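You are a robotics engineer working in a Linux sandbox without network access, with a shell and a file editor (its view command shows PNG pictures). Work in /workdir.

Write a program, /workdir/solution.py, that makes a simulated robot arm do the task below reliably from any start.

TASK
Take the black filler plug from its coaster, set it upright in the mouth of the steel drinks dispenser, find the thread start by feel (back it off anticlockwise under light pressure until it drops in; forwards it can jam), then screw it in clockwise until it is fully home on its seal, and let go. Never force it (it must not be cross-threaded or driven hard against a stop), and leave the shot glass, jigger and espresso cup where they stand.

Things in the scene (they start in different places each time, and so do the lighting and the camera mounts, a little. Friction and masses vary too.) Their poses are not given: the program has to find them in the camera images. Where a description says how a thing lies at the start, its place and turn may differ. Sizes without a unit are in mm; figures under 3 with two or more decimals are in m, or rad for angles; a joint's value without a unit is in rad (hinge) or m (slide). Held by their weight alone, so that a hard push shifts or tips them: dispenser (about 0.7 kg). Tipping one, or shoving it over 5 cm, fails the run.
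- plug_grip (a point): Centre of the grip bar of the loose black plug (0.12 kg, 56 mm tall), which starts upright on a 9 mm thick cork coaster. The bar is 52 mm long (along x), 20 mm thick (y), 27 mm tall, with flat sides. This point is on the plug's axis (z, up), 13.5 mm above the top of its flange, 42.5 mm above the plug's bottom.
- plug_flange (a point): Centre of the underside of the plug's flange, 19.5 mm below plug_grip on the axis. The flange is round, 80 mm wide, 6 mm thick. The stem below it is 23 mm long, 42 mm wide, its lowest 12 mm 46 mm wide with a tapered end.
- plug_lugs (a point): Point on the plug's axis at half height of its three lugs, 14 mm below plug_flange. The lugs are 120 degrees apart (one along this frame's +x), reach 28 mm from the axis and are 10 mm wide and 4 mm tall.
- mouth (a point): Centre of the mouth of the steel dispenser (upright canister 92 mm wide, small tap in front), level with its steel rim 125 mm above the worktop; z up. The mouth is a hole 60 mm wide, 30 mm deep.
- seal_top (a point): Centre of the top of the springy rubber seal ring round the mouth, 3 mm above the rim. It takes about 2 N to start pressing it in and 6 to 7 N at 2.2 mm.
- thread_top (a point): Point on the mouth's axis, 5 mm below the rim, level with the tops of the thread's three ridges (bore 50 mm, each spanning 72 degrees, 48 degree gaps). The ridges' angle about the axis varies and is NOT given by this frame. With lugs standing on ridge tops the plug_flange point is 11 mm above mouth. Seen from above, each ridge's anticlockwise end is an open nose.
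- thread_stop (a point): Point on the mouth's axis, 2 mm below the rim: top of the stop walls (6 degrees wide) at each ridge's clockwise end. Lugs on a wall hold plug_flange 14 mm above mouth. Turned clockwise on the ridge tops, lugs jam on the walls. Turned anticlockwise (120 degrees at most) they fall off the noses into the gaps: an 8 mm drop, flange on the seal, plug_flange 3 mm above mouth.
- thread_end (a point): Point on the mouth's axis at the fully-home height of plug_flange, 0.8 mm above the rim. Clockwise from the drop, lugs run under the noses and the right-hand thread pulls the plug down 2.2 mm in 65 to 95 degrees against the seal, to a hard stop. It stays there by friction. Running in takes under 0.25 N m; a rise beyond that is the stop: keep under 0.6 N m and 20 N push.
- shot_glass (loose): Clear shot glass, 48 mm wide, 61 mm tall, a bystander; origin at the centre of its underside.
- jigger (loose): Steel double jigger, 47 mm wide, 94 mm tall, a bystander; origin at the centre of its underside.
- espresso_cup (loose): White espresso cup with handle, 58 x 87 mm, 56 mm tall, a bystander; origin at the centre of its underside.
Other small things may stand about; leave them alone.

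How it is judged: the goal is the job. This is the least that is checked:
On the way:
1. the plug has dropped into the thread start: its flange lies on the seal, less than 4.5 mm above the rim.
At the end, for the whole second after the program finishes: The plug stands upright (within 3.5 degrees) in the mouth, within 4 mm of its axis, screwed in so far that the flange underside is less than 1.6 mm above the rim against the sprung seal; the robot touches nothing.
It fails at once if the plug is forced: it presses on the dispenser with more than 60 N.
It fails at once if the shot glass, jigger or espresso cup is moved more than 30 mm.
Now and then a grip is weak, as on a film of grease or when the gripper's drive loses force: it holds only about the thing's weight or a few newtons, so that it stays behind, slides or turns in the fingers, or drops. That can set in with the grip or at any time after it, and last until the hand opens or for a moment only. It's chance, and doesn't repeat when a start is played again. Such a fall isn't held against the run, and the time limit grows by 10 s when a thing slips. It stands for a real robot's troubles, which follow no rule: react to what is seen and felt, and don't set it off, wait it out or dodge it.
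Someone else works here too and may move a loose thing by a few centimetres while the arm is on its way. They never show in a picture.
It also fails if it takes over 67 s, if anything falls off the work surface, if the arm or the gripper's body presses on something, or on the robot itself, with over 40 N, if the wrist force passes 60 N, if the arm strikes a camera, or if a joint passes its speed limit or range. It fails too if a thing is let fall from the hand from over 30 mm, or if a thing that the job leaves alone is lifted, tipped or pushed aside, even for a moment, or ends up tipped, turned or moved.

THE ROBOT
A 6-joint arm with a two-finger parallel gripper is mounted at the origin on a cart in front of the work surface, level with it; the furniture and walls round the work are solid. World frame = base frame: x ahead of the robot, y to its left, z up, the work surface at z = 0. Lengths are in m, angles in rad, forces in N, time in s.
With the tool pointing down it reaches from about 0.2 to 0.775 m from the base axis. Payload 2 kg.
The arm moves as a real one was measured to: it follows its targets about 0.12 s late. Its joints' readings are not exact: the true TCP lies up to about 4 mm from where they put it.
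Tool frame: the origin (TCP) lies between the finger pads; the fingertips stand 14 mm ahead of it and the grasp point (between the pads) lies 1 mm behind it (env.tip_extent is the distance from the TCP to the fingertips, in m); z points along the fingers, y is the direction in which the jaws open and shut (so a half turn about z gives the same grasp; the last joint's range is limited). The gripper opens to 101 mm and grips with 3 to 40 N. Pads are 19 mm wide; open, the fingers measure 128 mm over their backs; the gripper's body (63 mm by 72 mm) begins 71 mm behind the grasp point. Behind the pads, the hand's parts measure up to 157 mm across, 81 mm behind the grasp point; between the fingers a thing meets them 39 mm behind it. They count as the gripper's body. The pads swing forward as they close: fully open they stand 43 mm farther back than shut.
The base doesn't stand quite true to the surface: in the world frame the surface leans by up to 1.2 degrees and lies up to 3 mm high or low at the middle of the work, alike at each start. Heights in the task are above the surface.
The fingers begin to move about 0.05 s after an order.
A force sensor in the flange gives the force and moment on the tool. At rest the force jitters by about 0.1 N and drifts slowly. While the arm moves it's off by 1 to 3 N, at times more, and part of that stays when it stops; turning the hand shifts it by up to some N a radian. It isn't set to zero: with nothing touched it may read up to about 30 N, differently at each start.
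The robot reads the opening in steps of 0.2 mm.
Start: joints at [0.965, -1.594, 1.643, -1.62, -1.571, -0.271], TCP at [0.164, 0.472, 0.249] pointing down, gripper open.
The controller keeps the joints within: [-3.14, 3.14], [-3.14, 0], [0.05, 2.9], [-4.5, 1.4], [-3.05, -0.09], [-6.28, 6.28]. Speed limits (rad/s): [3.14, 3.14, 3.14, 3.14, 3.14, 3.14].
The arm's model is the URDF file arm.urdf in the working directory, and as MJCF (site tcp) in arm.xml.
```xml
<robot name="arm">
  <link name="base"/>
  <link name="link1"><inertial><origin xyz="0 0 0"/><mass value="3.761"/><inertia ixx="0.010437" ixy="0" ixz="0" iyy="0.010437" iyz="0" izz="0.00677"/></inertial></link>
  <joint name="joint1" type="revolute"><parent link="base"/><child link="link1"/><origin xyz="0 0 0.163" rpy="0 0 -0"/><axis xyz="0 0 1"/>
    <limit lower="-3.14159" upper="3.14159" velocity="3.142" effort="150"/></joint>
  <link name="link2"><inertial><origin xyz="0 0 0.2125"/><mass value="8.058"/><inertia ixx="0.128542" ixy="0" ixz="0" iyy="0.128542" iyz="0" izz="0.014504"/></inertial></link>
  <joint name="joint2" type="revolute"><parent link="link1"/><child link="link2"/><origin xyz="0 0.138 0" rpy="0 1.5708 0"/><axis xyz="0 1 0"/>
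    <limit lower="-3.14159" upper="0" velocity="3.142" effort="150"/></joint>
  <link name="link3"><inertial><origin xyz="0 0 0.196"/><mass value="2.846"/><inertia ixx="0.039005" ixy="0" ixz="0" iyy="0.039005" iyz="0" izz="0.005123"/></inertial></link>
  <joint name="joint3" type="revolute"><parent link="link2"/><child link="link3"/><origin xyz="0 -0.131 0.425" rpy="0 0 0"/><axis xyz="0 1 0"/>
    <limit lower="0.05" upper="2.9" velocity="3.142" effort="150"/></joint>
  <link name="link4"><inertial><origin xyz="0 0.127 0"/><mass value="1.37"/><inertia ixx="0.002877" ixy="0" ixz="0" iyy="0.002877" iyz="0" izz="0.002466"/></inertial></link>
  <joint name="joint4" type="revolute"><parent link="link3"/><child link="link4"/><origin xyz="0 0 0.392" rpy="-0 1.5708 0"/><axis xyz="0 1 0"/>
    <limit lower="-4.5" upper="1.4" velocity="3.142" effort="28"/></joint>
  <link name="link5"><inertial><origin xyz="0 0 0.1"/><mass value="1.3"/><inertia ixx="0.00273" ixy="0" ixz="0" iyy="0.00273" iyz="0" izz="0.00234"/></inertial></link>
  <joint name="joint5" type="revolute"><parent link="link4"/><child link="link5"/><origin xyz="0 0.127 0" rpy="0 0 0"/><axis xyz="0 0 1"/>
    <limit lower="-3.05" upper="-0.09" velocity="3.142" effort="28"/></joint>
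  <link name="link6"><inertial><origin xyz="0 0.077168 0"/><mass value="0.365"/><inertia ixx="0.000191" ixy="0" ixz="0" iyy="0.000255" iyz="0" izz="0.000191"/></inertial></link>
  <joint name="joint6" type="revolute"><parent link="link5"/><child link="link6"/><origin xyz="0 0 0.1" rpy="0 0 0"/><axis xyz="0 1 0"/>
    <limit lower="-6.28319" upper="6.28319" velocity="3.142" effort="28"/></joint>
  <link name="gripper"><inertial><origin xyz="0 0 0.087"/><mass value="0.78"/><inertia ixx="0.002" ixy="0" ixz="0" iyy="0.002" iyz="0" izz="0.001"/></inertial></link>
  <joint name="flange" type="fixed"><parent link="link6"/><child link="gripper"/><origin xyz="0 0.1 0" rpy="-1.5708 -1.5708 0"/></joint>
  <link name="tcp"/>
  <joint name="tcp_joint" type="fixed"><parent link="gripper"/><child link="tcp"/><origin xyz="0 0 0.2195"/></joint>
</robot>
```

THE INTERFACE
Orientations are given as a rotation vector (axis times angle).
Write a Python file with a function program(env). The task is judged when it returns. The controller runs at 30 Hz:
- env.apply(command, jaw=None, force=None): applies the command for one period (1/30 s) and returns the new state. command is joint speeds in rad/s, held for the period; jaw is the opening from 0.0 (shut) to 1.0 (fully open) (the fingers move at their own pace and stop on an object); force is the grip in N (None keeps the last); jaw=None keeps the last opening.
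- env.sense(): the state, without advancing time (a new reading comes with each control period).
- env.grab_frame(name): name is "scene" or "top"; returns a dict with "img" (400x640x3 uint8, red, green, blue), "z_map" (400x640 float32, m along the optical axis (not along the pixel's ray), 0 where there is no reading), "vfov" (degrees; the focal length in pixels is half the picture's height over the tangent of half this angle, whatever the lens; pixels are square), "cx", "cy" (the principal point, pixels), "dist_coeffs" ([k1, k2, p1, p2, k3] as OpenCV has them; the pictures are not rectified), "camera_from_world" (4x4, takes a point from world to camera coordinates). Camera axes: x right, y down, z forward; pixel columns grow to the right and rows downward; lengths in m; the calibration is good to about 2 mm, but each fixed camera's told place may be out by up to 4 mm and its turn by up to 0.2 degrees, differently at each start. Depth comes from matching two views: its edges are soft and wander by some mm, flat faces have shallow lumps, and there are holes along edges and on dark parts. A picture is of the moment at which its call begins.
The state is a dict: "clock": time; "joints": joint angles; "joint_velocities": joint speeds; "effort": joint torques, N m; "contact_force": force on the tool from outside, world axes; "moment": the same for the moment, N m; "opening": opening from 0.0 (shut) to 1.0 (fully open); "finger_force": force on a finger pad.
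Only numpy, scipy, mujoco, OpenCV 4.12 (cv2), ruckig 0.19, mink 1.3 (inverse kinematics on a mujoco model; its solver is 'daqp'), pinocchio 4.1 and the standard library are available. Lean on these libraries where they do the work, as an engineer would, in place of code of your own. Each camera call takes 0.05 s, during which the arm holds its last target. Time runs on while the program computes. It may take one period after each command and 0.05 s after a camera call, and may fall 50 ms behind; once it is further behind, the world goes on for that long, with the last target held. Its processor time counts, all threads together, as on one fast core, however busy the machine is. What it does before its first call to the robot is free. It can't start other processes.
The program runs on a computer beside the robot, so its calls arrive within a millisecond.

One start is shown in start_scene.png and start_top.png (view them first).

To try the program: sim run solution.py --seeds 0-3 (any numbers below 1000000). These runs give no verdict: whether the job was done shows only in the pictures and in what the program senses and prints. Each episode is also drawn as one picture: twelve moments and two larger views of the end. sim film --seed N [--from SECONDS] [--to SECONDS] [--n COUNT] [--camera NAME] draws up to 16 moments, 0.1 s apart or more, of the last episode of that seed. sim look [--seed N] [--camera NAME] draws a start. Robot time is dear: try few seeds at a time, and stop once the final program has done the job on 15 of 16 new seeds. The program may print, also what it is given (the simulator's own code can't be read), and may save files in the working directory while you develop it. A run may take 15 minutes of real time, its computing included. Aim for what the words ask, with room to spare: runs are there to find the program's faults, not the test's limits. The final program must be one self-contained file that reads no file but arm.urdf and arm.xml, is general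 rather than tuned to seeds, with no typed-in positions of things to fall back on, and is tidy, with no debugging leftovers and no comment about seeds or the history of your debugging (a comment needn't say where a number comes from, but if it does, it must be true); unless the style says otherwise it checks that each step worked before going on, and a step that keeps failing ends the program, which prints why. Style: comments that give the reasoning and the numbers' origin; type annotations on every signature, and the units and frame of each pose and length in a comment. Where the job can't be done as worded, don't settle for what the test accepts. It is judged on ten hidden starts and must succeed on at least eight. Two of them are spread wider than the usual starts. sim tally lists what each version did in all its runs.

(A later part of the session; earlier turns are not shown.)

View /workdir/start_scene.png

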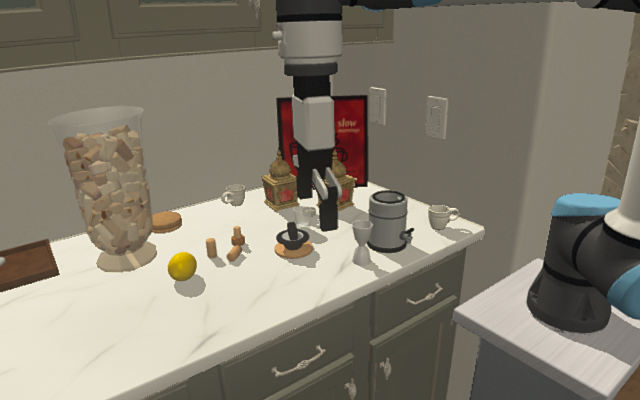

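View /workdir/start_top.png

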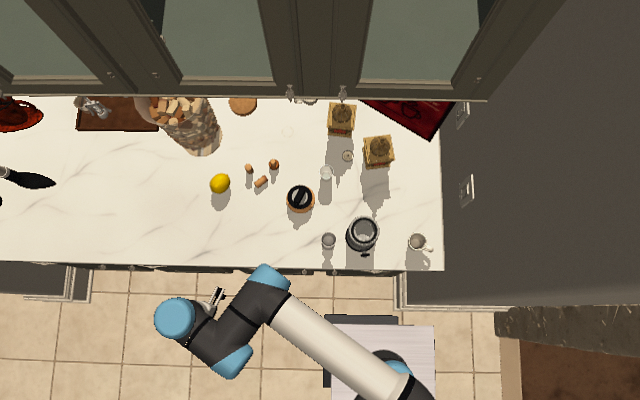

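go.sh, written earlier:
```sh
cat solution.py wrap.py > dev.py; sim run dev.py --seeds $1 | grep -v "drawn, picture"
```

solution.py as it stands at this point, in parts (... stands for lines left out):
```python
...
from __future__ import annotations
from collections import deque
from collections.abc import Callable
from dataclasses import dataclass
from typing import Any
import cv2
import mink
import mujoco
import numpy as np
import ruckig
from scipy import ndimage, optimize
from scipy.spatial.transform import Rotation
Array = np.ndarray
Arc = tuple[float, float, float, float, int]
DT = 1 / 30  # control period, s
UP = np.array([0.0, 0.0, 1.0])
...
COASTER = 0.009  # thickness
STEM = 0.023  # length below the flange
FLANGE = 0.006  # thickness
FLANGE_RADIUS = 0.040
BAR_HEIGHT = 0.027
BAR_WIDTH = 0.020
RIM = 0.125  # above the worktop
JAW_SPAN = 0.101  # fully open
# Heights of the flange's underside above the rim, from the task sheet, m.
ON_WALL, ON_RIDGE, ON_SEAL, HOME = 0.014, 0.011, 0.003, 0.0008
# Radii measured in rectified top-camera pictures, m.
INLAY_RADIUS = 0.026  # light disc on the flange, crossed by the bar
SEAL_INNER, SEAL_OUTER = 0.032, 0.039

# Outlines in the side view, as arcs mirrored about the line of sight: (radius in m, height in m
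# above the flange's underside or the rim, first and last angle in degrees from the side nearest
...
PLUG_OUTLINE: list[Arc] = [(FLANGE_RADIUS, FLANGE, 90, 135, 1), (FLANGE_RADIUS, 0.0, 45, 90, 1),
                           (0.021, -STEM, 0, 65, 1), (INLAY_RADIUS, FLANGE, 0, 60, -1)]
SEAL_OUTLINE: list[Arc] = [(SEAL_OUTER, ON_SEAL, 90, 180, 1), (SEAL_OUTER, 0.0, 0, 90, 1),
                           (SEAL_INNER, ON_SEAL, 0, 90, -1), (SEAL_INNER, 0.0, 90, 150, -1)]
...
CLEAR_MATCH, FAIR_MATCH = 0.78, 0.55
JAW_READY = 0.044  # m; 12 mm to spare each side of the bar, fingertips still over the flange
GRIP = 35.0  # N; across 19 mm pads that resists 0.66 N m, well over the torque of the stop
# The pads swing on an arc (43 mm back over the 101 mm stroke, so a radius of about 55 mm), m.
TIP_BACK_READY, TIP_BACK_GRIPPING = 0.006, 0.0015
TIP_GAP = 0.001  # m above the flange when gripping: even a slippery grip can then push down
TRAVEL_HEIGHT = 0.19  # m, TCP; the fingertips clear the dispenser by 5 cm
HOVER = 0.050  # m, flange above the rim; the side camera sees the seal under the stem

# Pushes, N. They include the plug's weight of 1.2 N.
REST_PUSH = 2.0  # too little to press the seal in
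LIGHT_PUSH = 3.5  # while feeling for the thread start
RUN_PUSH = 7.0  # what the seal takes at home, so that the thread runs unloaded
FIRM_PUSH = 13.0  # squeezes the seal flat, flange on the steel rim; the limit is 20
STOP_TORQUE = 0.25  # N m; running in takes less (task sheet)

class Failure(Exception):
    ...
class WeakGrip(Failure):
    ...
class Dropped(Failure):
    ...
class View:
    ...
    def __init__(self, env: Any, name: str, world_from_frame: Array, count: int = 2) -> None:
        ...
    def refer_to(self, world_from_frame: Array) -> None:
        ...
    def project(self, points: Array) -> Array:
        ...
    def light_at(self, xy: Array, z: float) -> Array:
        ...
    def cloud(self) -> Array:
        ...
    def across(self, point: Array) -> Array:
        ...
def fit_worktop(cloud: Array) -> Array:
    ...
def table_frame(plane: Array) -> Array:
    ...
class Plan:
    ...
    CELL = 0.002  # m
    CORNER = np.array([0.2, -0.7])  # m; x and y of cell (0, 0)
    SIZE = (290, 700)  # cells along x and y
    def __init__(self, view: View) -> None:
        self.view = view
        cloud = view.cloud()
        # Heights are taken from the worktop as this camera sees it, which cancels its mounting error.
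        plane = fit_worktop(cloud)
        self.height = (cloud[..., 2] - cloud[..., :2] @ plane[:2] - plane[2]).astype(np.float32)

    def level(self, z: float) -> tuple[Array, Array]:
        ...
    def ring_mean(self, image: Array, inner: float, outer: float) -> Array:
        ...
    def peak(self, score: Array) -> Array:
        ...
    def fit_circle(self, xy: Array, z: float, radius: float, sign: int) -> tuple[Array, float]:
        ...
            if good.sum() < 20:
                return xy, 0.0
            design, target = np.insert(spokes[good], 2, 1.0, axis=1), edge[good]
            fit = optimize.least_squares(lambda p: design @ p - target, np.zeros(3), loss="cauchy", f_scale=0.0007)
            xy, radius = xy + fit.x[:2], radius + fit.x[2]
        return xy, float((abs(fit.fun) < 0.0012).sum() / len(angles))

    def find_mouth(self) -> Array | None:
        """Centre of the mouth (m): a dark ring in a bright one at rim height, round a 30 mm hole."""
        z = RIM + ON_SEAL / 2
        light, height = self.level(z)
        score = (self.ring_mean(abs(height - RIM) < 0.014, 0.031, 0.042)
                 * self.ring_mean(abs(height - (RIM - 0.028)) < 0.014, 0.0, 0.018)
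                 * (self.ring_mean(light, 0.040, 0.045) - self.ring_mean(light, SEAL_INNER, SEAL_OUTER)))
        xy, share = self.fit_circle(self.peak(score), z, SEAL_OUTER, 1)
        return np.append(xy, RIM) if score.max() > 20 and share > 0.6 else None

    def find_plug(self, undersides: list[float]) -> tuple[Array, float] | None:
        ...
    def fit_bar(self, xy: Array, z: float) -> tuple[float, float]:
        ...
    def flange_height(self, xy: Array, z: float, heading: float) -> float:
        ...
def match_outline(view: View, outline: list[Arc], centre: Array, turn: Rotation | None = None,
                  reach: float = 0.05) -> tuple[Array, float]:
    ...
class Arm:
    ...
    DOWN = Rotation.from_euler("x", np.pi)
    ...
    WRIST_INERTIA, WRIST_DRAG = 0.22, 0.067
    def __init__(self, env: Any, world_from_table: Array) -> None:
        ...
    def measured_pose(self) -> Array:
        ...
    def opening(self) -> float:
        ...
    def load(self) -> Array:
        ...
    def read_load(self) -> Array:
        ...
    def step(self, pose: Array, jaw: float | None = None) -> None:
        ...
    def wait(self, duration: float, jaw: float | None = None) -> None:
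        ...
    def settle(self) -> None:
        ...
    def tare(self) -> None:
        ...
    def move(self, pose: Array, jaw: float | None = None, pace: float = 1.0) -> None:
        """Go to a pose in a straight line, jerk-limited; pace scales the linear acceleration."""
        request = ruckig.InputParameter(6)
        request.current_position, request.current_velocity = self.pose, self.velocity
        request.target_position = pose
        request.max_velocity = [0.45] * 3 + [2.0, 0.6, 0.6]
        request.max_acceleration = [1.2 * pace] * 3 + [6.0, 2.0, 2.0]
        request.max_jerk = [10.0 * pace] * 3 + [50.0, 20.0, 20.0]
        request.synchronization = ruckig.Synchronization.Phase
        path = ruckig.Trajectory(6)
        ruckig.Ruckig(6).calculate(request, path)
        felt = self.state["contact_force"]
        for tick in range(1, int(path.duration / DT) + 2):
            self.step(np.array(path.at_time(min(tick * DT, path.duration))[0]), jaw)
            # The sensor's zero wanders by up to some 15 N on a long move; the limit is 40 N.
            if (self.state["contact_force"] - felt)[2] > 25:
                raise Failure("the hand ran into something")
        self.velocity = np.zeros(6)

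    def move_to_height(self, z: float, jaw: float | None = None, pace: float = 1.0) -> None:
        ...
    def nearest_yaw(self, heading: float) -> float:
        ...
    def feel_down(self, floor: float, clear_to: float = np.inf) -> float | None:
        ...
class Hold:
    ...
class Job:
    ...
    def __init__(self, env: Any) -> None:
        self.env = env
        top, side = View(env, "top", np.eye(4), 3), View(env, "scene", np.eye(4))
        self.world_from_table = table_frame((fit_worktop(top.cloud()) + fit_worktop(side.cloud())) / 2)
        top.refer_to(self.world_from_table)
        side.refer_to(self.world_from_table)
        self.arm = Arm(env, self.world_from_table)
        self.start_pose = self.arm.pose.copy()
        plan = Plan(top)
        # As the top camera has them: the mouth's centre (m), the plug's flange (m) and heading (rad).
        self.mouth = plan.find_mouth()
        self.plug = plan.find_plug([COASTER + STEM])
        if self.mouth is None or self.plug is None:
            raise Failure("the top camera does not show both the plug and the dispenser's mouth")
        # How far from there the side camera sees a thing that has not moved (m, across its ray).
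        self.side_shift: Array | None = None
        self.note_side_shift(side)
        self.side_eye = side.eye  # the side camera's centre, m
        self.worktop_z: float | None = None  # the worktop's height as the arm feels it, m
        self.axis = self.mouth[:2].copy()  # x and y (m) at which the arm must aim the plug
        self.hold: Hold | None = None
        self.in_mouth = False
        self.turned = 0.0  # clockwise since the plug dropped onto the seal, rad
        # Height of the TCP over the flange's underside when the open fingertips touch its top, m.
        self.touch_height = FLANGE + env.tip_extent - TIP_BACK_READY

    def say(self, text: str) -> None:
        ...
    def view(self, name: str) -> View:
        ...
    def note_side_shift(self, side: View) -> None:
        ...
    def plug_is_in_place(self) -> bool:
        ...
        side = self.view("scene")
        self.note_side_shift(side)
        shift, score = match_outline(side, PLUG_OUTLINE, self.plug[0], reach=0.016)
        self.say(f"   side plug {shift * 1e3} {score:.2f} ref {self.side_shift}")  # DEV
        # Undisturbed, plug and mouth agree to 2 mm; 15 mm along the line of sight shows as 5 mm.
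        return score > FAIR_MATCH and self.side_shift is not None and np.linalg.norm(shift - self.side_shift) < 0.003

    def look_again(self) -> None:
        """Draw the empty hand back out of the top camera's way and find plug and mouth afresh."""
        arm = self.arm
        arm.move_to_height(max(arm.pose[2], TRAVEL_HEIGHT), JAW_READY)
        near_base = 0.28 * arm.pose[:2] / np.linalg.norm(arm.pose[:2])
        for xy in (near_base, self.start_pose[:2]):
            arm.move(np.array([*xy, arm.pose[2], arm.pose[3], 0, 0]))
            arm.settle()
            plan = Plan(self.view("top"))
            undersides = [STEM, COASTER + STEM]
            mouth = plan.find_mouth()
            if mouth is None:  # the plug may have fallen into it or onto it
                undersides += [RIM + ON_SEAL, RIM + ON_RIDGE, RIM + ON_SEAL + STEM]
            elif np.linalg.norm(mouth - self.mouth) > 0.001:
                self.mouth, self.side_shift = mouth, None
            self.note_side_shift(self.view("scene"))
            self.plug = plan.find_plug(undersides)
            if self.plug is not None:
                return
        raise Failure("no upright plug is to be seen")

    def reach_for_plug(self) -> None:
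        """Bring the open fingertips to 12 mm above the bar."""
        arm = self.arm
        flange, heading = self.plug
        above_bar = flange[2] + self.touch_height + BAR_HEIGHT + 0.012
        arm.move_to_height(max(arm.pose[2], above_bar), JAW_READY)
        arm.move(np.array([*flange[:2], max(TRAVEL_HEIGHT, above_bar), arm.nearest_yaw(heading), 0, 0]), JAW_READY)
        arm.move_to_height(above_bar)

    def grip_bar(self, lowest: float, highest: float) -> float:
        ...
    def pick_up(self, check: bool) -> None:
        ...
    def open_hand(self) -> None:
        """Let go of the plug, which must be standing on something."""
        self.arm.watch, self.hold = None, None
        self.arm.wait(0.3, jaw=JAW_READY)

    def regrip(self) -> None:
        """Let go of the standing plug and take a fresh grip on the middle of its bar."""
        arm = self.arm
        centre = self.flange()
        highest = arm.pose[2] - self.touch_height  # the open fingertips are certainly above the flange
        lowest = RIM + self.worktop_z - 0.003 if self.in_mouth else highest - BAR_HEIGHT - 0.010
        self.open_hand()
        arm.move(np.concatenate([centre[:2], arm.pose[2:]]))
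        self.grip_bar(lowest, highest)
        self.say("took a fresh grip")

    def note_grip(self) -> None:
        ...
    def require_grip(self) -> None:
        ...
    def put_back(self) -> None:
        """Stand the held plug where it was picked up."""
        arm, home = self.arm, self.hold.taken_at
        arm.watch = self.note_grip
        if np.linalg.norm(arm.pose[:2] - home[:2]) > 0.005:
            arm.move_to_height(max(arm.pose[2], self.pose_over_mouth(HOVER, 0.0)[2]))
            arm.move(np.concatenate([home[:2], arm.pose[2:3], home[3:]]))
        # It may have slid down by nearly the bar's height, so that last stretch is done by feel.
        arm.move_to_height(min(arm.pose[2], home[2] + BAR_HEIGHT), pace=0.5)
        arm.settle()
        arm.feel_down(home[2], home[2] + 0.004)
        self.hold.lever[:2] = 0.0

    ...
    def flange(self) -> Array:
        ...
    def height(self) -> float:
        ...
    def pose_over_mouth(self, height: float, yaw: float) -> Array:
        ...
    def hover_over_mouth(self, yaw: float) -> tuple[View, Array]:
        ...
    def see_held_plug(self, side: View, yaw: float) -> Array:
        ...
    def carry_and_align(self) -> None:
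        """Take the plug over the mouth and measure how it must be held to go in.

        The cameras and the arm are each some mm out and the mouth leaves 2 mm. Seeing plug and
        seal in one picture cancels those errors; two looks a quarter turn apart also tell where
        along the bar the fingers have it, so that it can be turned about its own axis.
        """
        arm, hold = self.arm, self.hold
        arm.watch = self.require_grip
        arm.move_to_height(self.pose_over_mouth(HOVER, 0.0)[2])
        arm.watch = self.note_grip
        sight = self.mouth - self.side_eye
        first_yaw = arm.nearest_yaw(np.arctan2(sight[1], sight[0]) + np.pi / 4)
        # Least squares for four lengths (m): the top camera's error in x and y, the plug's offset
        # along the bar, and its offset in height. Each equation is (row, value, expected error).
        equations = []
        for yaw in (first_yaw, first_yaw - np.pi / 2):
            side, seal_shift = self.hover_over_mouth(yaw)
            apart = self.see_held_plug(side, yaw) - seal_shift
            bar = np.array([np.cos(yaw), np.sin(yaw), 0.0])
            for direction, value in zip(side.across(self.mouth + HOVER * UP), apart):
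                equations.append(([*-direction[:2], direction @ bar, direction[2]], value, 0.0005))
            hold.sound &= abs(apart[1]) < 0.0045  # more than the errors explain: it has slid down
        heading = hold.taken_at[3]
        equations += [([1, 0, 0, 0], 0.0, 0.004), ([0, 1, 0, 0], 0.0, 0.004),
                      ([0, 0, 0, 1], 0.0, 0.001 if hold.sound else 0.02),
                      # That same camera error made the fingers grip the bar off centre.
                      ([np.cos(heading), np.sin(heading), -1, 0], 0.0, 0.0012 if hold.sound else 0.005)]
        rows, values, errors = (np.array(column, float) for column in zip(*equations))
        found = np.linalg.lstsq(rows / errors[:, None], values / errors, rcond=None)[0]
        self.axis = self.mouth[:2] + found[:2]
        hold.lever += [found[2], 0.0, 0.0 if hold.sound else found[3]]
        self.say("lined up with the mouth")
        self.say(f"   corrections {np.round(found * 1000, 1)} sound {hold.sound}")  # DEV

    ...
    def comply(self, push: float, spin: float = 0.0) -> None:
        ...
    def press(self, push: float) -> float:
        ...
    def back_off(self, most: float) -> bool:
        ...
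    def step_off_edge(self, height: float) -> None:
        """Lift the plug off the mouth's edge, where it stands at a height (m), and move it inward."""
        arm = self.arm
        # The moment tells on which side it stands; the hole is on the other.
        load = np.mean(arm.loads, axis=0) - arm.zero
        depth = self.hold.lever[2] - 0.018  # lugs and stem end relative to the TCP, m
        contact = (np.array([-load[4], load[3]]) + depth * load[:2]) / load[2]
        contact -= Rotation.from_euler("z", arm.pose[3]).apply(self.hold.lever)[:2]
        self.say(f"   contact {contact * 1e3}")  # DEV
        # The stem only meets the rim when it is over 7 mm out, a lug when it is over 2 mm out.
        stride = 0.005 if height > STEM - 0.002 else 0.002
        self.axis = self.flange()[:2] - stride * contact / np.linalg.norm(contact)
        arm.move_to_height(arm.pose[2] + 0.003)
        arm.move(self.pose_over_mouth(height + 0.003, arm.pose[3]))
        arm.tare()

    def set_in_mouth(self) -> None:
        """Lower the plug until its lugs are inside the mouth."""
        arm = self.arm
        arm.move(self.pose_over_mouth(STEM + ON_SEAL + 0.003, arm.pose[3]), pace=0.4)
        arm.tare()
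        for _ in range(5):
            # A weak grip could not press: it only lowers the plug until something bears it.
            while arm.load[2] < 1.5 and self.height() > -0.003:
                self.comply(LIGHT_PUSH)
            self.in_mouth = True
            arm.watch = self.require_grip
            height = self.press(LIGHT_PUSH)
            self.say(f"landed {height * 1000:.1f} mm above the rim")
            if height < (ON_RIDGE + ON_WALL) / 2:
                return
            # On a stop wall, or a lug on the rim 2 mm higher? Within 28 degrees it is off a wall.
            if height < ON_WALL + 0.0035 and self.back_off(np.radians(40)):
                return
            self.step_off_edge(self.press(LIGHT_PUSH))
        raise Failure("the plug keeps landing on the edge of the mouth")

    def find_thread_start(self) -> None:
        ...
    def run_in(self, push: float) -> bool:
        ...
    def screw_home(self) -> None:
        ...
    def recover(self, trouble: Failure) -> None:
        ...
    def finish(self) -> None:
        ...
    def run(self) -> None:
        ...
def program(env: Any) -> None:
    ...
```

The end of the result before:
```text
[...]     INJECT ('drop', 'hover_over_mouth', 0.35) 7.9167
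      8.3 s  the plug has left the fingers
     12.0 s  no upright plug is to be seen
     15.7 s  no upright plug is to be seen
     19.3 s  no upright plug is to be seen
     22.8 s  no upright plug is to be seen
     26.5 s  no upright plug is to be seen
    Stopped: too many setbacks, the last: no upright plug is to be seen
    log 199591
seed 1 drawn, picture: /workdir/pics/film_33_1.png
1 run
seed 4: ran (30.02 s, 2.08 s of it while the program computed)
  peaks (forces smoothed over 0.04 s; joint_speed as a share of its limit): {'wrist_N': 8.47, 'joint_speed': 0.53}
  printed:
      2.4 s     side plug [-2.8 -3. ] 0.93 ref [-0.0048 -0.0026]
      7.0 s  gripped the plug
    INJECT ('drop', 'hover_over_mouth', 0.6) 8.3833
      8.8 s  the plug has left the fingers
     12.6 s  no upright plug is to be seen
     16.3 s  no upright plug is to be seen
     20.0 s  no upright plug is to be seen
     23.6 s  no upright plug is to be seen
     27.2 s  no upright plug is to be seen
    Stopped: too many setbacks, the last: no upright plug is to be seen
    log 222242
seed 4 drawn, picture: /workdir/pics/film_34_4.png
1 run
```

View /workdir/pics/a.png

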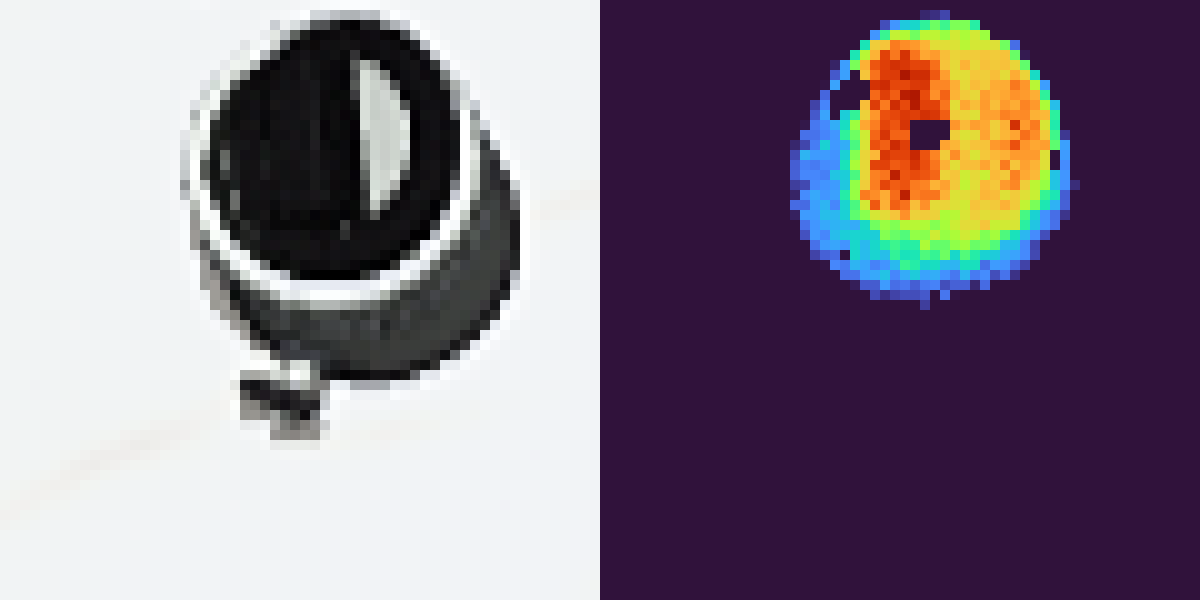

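```bash
cd /workdir; python - <<'E'
import cv2,numpy as np
cv2.imwrite('pics/a.png',np.vstack([cv2.resize(cv2.imread(f)[780:1050],None,fx=1.5,fy=1.5) for f in('pics/film_33_1.png','pics/film_34_4.png')]))
E
```

View /workdir/pics/a.png

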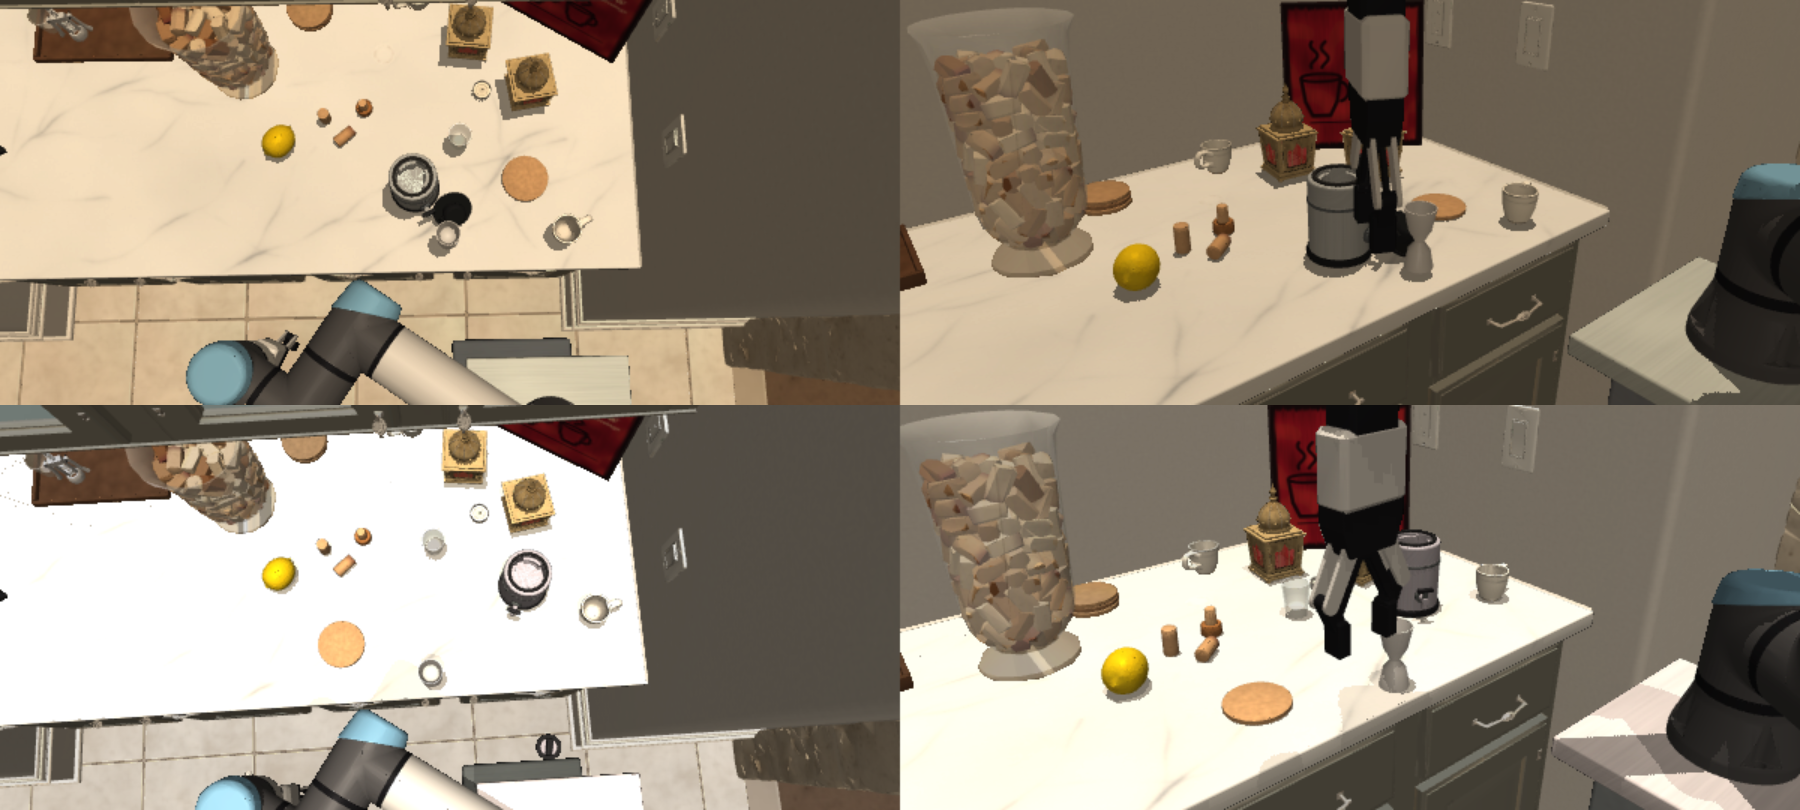

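```bash
cd /workdir; python - <<'E'
s=open('solution.py').read()
def R(a,b):
    global s
    assert s.count(a)==1,(s.count(a),a)
    s=s.replace(a,b)
R('''JAW_SPAN = 0.101  # fully open
''','''JAW_SPAN = 0.101  # fully open
PLUG_WEIGHT = 1.2  # N
''')
R("# Pushes, N. They include the plug's weight of 1.2 N.","# Pushes, N. They include the plug's weight.")
R('''        cloud = view.cloud()
        # Heights are''','''        self.cloud = cloud = view.cloud()
        # Heights are''')
R('''    def find_mouth(self)''','''    def overhang(self, y: float) -> float:
        """Least x (m) of the wall cabinets near a given y (m), at the height of the arm's wrist."""
        points = self.cloud.reshape(-1, 3)
        high = points[(points[:, 0] > 0.5) & (abs(points[:, 1] - y) < 0.06) & (abs(points[:, 2] - 0.55) < 0.1), 0]
        return float(np.sort(high)[5]) if len(high) > 5 else np.inf  # the nearest few may be noise

    def find_mouth(self)''')
R('''        plan = Plan(top)
        # As the top''','''        self.plan = Plan(top)
        # As the top''')
R('''        self.mouth = plan.find_mouth()
        self.plug = plan.find_plug([COASTER + STEM])''','''        self.mouth = self.plan.find_mouth()
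        self.plug = self.plan.find_plug([COASTER + STEM])''')
R('''            plan = Plan(self.view("top"))
''','''            self.plan = Plan(self.view("top"))
''')
R("            mouth = plan.find_mouth()","            mouth = self.plan.find_mouth()")
R("self.plug = plan.find_plug(undersides)","self.plug = self.plan.find_plug(undersides)")
R('''    def look_again(self)''','''    def raised(self, pose: Array, z: float) -> Array:
        """A pose raised to at least z (m), and drawn forward if the wrist would meet the cabinets."""
        # The wrist, straight above the hand, measures 37 mm in radius; keep 18 mm more.
        return np.array([min(pose[0], self.plan.overhang(pose[1]) - 0.055), pose[1], max(pose[2], z), *pose[3:]])

    def look_again(self)''')
R('''        arm.move_to_height(max(arm.pose[2], TRAVEL_HEIGHT), JAW_READY)
''','''        arm.move_to_height(arm.pose[2] + BAR_HEIGHT * (arm.pose[2] < TRAVEL_HEIGHT), JAW_READY)  # clear of the bar
        arm.move(self.raised(arm.pose, TRAVEL_HEIGHT))
''')
R('''        above_bar = flange[2] + self.touch_height + BAR_HEIGHT + 0.012
        arm.move_to_height(max(arm.pose[2], above_bar), JAW_READY)
        arm.move(np.array([*flange[:2], max(TRAVEL_HEIGHT, above_bar), arm.nearest_yaw(heading), 0, 0]), JAW_READY)
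        arm.move_to_height(above_bar)
''','''        above_bar = np.array([*flange[:2], flange[2] + self.touch_height + BAR_HEIGHT + 0.012,
                              arm.nearest_yaw(heading), 0.0, 0.0])
        arm.move_to_height(max(arm.pose[2], above_bar[2]), JAW_READY)
        arm.move(self.raised(above_bar, TRAVEL_HEIGHT), JAW_READY)
        arm.move(above_bar)
''')
R('''        arm.move_to_height(self.pose_over_mouth(HOVER, 0.0)[2])
        arm.watch = self.note_grip''','''        arm.move(self.raised(arm.pose, self.pose_over_mouth(HOVER, 0.0)[2]))
        arm.watch = self.note_grip''')
R('''        if np.linalg.norm(arm.pose[:2] - home[:2]) > 0.005:
            arm.move_to_height(max(arm.pose[2], self.pose_over_mouth(HOVER, 0.0)[2]))
            arm.move(np.concatenate([home[:2], arm.pose[2:3], home[3:]]))
        # It may have slid down by nearly the bar's height, so that last stretch is done by feel.
        arm.move_to_height(min(arm.pose[2], home[2] + BAR_HEIGHT), pace=0.5)
''','''        if np.linalg.norm(arm.pose[:2] - home[:2]) > 0.04:
            arm.move_to_height(max(arm.pose[2], self.pose_over_mouth(HOVER, 0.0)[2]))
            arm.move(self.raised(home, arm.pose[2]))
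        # It may have slid down by nearly the bar's height, so that last stretch is done by feel.
        arm.move(np.array([*home[:2], min(arm.pose[2], home[2] + BAR_HEIGHT), *home[3:]]))
''')
R('''        self.arm.watch, self.hold = None, None
''','''        self.arm.watch, self.hold = None, None
        self.arm.move(self.arm.pose)  # brakes the arm if it is still under way
''')
R('''                raise Failure("the hand ran into something")''','''                self.pose[2], self.velocity = self.measured_pose()[2], np.zeros(6)
                raise Failure("the hand ran into something")''')
R('''        self.grip_bar(lowest, highest)
''','''        self.grip_bar(lowest, highest)
        arm.zero[2] -= PLUG_WEIGHT  # it was tared with the hand empty
''')
R('''        arm.move(self.pose_over_mouth(height + 0.003, arm.pose[3]))
        arm.tare()
''','''        arm.move(self.pose_over_mouth(height + 0.003, arm.pose[3]))
        arm.settle()
''')
R('''            if height < (ON_RIDGE + ON_WALL) / 2:
                return
            # On a stop wall, or a lug on the rim 2 mm higher? Within 28 degrees it is off a wall.
            if height < ON_WALL + 0.0035 and self.back_off(np.radians(40)):
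                return
            self.step_off_edge(self.press(LIGHT_PUSH))
''','''            # Heights are good to about 1.3 mm, too coarse to tell a stop wall from a lug on the rim
            # 2 mm higher. Backing off settles it: the lugs leave a wall within 28 degrees.
            inside = (ON_RIDGE + ON_WALL) / 2
            if inside < height < ON_WALL + 0.0035:
                self.back_off(np.radians(55))
                height = self.press(LIGHT_PUSH)
            if height < inside:
                return
            self.step_off_edge(height)
''')
R('''        arm = self.arm
        if self.turned > np.radians(40):''','''        arm = self.arm
        if push > RUN_PUSH:  # a push that is still rising would raise the torque too
            self.press(push)
        if self.turned > np.radians(40):''')
open('solution.py','w').write(s)
E
bash go.sh 20-31 | grep -v "side seal\|plug?\|printed\|lined up\|gripped\|done:"
```

```text
seed 20: ran (25.45 s, 0.7 s of it while the program computed)
  peaks (forces smoothed over 0.04 s; joint_speed as a share of its limit): {'wrist_N': 11.63, 'joint_speed': 0.63}; upsets: ['dispenser was moved 26 mm at 1.1 s']
      2.5 s     side plug [ 0.6 -1.2] 0.80 ref [-0.0008 -0.0018]
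      7.3 s     worktop +1.3 felt 0.0013 mouth [0.4152 0.2902 0.125 ]
      9.3 s  the dispenser has been moved by 26 mm
     10.2 s     side held [ 3.8 -3. ] 0.93 tilt 0 [0.69, 0.79, 0.93, 0.58, 0.47]
     12.1 s     side held [ 7.4 -3. ] 0.91 tilt 0 [0.8, 0.85, 0.91, 0.6, 0.51]
     12.1 s     corrections [2.5 5.8 2.6 0.4] sound True
     17.6 s  landed 3.4 mm above the rim
     17.8 s  on the seal, 3.3 mm above the rim
     21.7 s  turned 83 degrees to the stop
     23.0 s  the flange springs back 0.74 mm from the rim
    log 186098
seed 21: ran (26.28 s, 0.6 s of it while the program computed)
  peaks (forces smoothed over 0.04 s; joint_speed as a share of its limit): {'wrist_N': 11.65, 'joint_speed': 0.79}
      2.6 s     side plug [3.8 2.4] 0.96 ref [0.0044 0.0024]
      8.4 s     worktop -5.0 felt -0.0050 mouth [0.5328 0.0959 0.125 ]
     10.7 s     side held [-1.4  2.6] 0.83 tilt 0 [0.44, 0.61, 0.83, 0.73, 0.73]
     12.5 s     side held [2.6 2.4] 0.92 tilt 0 [0.42, 0.68, 0.92, 0.81, 0.7]
     12.5 s     corrections [-1.7 -3.5 -2.8 -0. ] sound True
     18.1 s  landed 2.5 mm above the rim
     18.3 s  on the seal, 2.5 mm above the rim
     22.3 s  turned 85 degrees to the stop
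     23.8 s  the flange springs back 0.95 mm from the rim
    log 183760
seed 22: ran (26.87 s, 0.62 s of it while the program computed)
  peaks (forces smoothed over 0.04 s; joint_speed as a share of its limit): {'wrist_N': 11.13, 'joint_speed': 0.82}
      2.8 s     side plug [1.4 5.6] 0.63 ref [0.0002 0.0058]
      7.6 s     worktop +1.0 felt 0.0010 mouth [0.4619 0.2584 0.125 ]
     10.4 s     side held [5.2 6.2] 0.69 tilt 0 [0.56, 0.62, 0.69, 0.49, 0.41]
     12.3 s     side held [2.4 6.2] 0.71 tilt 0 [0.5, 0.61, 0.71, 0.49, 0.42]
     12.3 s     corrections [ 2.8  1.5 -2.   0.5] sound True
     16.7 s  landed 11.2 mm above the rim
     19.5 s  on the seal, 2.7 mm above the rim
     23.0 s  turned 77 degrees to the stop
     24.4 s  the flange springs back 0.83 mm from the rim
    log 185040
seed 23: ran (29.44 s, 0.79 s of it while the program computed)
  peaks (forces smoothed over 0.04 s; joint_speed as a share of its limit): {'wrist_N': 11.33, 'joint_speed': 0.63}; upsets: ['dispenser was moved 27 mm at 1.9 s']
      2.4 s     side plug [1.6 1. ] 0.96 ref None
      2.4 s  the plug is hidden or has been moved: looking again
     11.4 s     worktop +3.0 felt 0.0030 mouth [0.5334 0.1387 0.125 ]
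     13.5 s     side held [ 2.8 -0.4] 0.92 tilt 0 [0.71, 0.77, 0.92, 0.73, 0.48]
     15.3 s     side held [ 3.2 -0.2] 0.95 tilt 0 [0.79, 0.82, 0.95, 0.68, 0.43]
     15.3 s     corrections [-0.5  3.   0.3  0.3] sound True
     19.8 s  landed 10.6 mm above the rim
     22.1 s  on the seal, 2.1 mm above the rim
     25.5 s  turned 76 degrees to the stop
     27.0 s  the flange springs back 0.87 mm from the rim
    log 206742
seed 24: ran (57.54 s, 1.23 s of it while the program computed)
  peaks (forces smoothed over 0.04 s; joint_speed as a share of its limit): {'wrist_N': 10.9, 'joint_speed': 0.82}; upsets: ['dispenser was moved 35 mm at 1.3 s']
      2.7 s     side plug [ 0.2 -1.4] 0.95 ref [ 0.0014 -0.0002]
      7.4 s     worktop +1.8 felt 0.0018 mouth [0.4444 0.386  0.125 ]
     10.0 s  the dispenser has been moved by 34 mm
     10.8 s     side held [5.6 6.2] 0.96 tilt 0 [0.71, 0.79, 0.96, 0.73, 0.49]
     12.7 s     side held [-6.4  6. ] 0.95 tilt 0 [0.71, 0.87, 0.95, 0.68, 0.55]
     12.7 s     corrections [ 1.4 -3.3 -8.4 -2.9] sound False
     16.2 s  the grip has gone weak
     19.2 s  took a fresh grip
     27.8 s  the plug did not drop in a third of a turn
     34.4 s     side plug [1.4 1. ] 0.68 ref [ 0.0014 -0.0002]
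     39.2 s     worktop +1.8 felt -0.0002 mouth [0.414  0.3718 0.125 ]
     41.4 s  the dispenser has been moved by 10 mm
     42.1 s     side held [-4.2  1.6] 0.84 tilt 0 [0.8, 0.83, 0.84, 0.68, 0.63]
     43.9 s     side held [3.8 1.4] 0.88 tilt 0 [0.75, 0.81, 0.88, 0.74, 0.61]
     43.9 s     corrections [ 4.4 -4.8  5.6 -1. ] sound True
     50.3 s  landed 3.6 mm above the rim
     50.5 s  on the seal, 3.6 mm above the rim
     53.5 s  turned 69 degrees to the stop
     55.1 s  the flange springs back 0.85 mm from the rim
    log 212779
seed 25: stopped at 8.96 s: the arm or the gripper's body pressed on something with over 40 N (arm forearm on pier_right_c0) (8.96 s, 0.2 s of it while the program computed)
  peaks (forces smoothed over 0.04 s; joint_speed as a share of its limit): {'wrist_N': 10.14, 'joint_speed': 0.39}
      2.5 s     side plug [4.2 2.6] 0.99 ref [0.0054 0.0032]
      7.2 s     worktop +1.4 felt 0.0014 mouth [ 0.5735 -0.0829  0.125 ]
    log 217559
seed 26: ran (26.51 s, 0.56 s of it while the program computed)
  peaks (forces smoothed over 0.04 s; joint_speed as a share of its limit): {'wrist_N': 11.01, 'joint_speed': 0.63}
      2.5 s     side plug [-2.8  0.8] 0.98 ref [-0.0042  0.0018]
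      6.7 s     worktop +4.6 felt 0.0046 mouth [0.5315 0.0937 0.125 ]
      8.9 s     side held [-2.4  4. ] 0.95 tilt 0 [0.83, 0.83, 0.95, 0.67, 0.55]
     10.7 s     side held [-3.8  4.2] 0.92 tilt 0 [0.71, 0.83, 0.92, 0.66, 0.42]
     10.7 s     corrections [ 3.7 -2.2 -1.  -0.6] sound True
     15.1 s  landed 11.2 mm above the rim
     19.2 s  on the seal, 2.6 mm above the rim
     22.7 s  turned 76 degrees to the stop
     24.0 s  the flange springs back 0.74 mm from the rim
    log 172512
seed 27: ran (32.07 s, 0.76 s of it while the program computed)
  peaks (forces smoothed over 0.04 s; joint_speed as a share of its limit): {'wrist_N': 12.07, 'joint_speed': 0.63}; upsets: ['dispenser was moved 32 mm at 1.4 s']
      2.5 s     side plug [-6.2  3.8] 0.60 ref [-0.0026  0.0024]
      2.5 s  the plug is hidden or has been moved: looking again
     11.4 s     worktop +3.8 felt 0.0038 mouth [0.585  0.2938 0.125 ]
     13.4 s     side held [-1.8  2. ] 0.94 tilt 0 [0.72, 0.82, 0.94, 0.65, 0.45]
     15.2 s     side held [-1.8  2. ] 0.95 tilt 0 [0.82, 0.79, 0.95, 0.67, 0.5]
     15.2 s     corrections [-1.1  1.6  0.1  0.2] sound True
     19.1 s  landed 13.6 mm above the rim
     24.3 s  on the seal, 3.2 mm above the rim
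     27.7 s  turned 75 degrees to the stop
     29.6 s  the flange springs back 0.79 mm from the rim
    log 189313
seed 28: ran (32.41 s, 0.76 s of it while the program computed)
  peaks (forces smoothed over 0.04 s; joint_speed as a share of its limit): {'wrist_N': 11.07, 'joint_speed': 0.63}
      2.3 s     side plug [3.4 3. ] 0.86 ref None
      2.3 s  the plug is hidden or has been moved: looking again
     11.2 s     worktop +1.4 felt 0.0014 mouth [0.5733 0.1206 0.125 ]
     13.5 s     side held [3.2 8. ] 0.74 tilt 0 [0.55, 0.62, 0.74, 0.52, 0.52]
     15.3 s     side held [-2.6  7.8] 0.73 tilt 0 [0.53, 0.58, 0.73, 0.58, 0.54]
     15.3 s     corrections [ 0.6 -4.6 -4.1 -0.9] sound True
     19.3 s  landed 14.5 mm above the rim
     25.1 s  on the seal, 3.0 mm above the rim
     28.4 s  turned 74 degrees to the stop
     29.9 s  the flange springs back 0.78 mm from the rim
    log 217844
seed 29: ran (28.41 s, 0.59 s of it while the program computed)
  peaks (forces smoothed over 0.04 s; joint_speed as a share of its limit): {'wrist_N': 11.25, 'joint_speed': 0.63}
      2.3 s     side plug [ 0.8 -6.8] 0.98 ref [ 0.001  -0.0048]
      7.0 s     worktop +1.6 felt 0.0016 mouth [ 0.5324 -0.0078  0.125 ]
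      9.3 s     side held [-0.2 -4.2] 0.95 tilt 0 [0.65, 0.76, 0.95, 0.72, 0.53]
     11.2 s     side held [ 3.4 -4.2] 0.95 tilt 0 [0.8, 0.86, 0.95, 0.7, 0.59]
     11.2 s     corrections [ 2.2 -0.9  2.2 -0.2] sound True
     15.4 s  landed 13.2 mm above the rim
     21.1 s  on the seal, 1.9 mm above the rim
     24.6 s  turned 77 degrees to the stop
     25.9 s  the flange springs back 0.76 mm from the rim
    log 190425
seed 30: ran (24.87 s, 0.62 s of it while the program computed)
  peaks (forces smoothed over 0.04 s; joint_speed as a share of its limit): {'wrist_N': 11.89, 'joint_speed': 0.63}
      2.3 s     side plug [-6.  -2.4] 0.97 ref [-0.0056 -0.0012]
      6.9 s     worktop +2.6 felt 0.0026 mouth [0.4284 0.0209 0.125 ]
      9.2 s     side held [-4.2 -2.6] 0.99 tilt 0 [0.76, 0.84, 0.99, 0.78, 0.53]
     11.0 s     side held [ 3.6 -2.4] 0.98 tilt 0 [0.78, 0.84, 0.98, 0.72, 0.5]
     11.0 s     corrections [5.  2.3 5.4 0.5] sound True
     16.7 s  landed 1.5 mm above the rim
     17.0 s  on the seal, 1.5 mm above the rim
     21.2 s  turned 89 degrees to the stop
     22.4 s  the flange springs back 0.71 mm from the rim
    log 190966
seed 31: ran (32.27 s, 0.82 s of it while the program computed)
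  peaks (forces smoothed over 0.04 s; joint_speed as a share of its limit): {'wrist_N': 11.67, 'joint_speed': 0.63}; upsets: ['dispenser was moved 18 mm at 2.5 s']
      2.8 s     side plug [4.6 0.4] 0.83 ref [-0.011   0.0058]
      2.8 s  the plug is hidden or has been moved: looking again
     12.3 s     worktop -1.4 felt -0.0014 mouth [0.531  0.2393 0.125 ]
     14.5 s     side held [2.6 1.4] 0.72 tilt 0 [0.64, 0.64, 0.72, 0.57, 0.39]
     16.3 s     side held [-1.   1.4] 0.74 tilt 0 [0.68, 0.73, 0.74, 0.53, 0.38]
     16.3 s     corrections [-2.7 -1.9 -2.4  0.7] sound True
     20.7 s  landed 11.1 mm above the rim
     24.9 s  on the seal, 2.5 mm above the rim
     28.4 s  turned 77 degrees to the stop
     29.8 s  the flange springs back 0.84 mm from the rim
    log 223423
12 run
```

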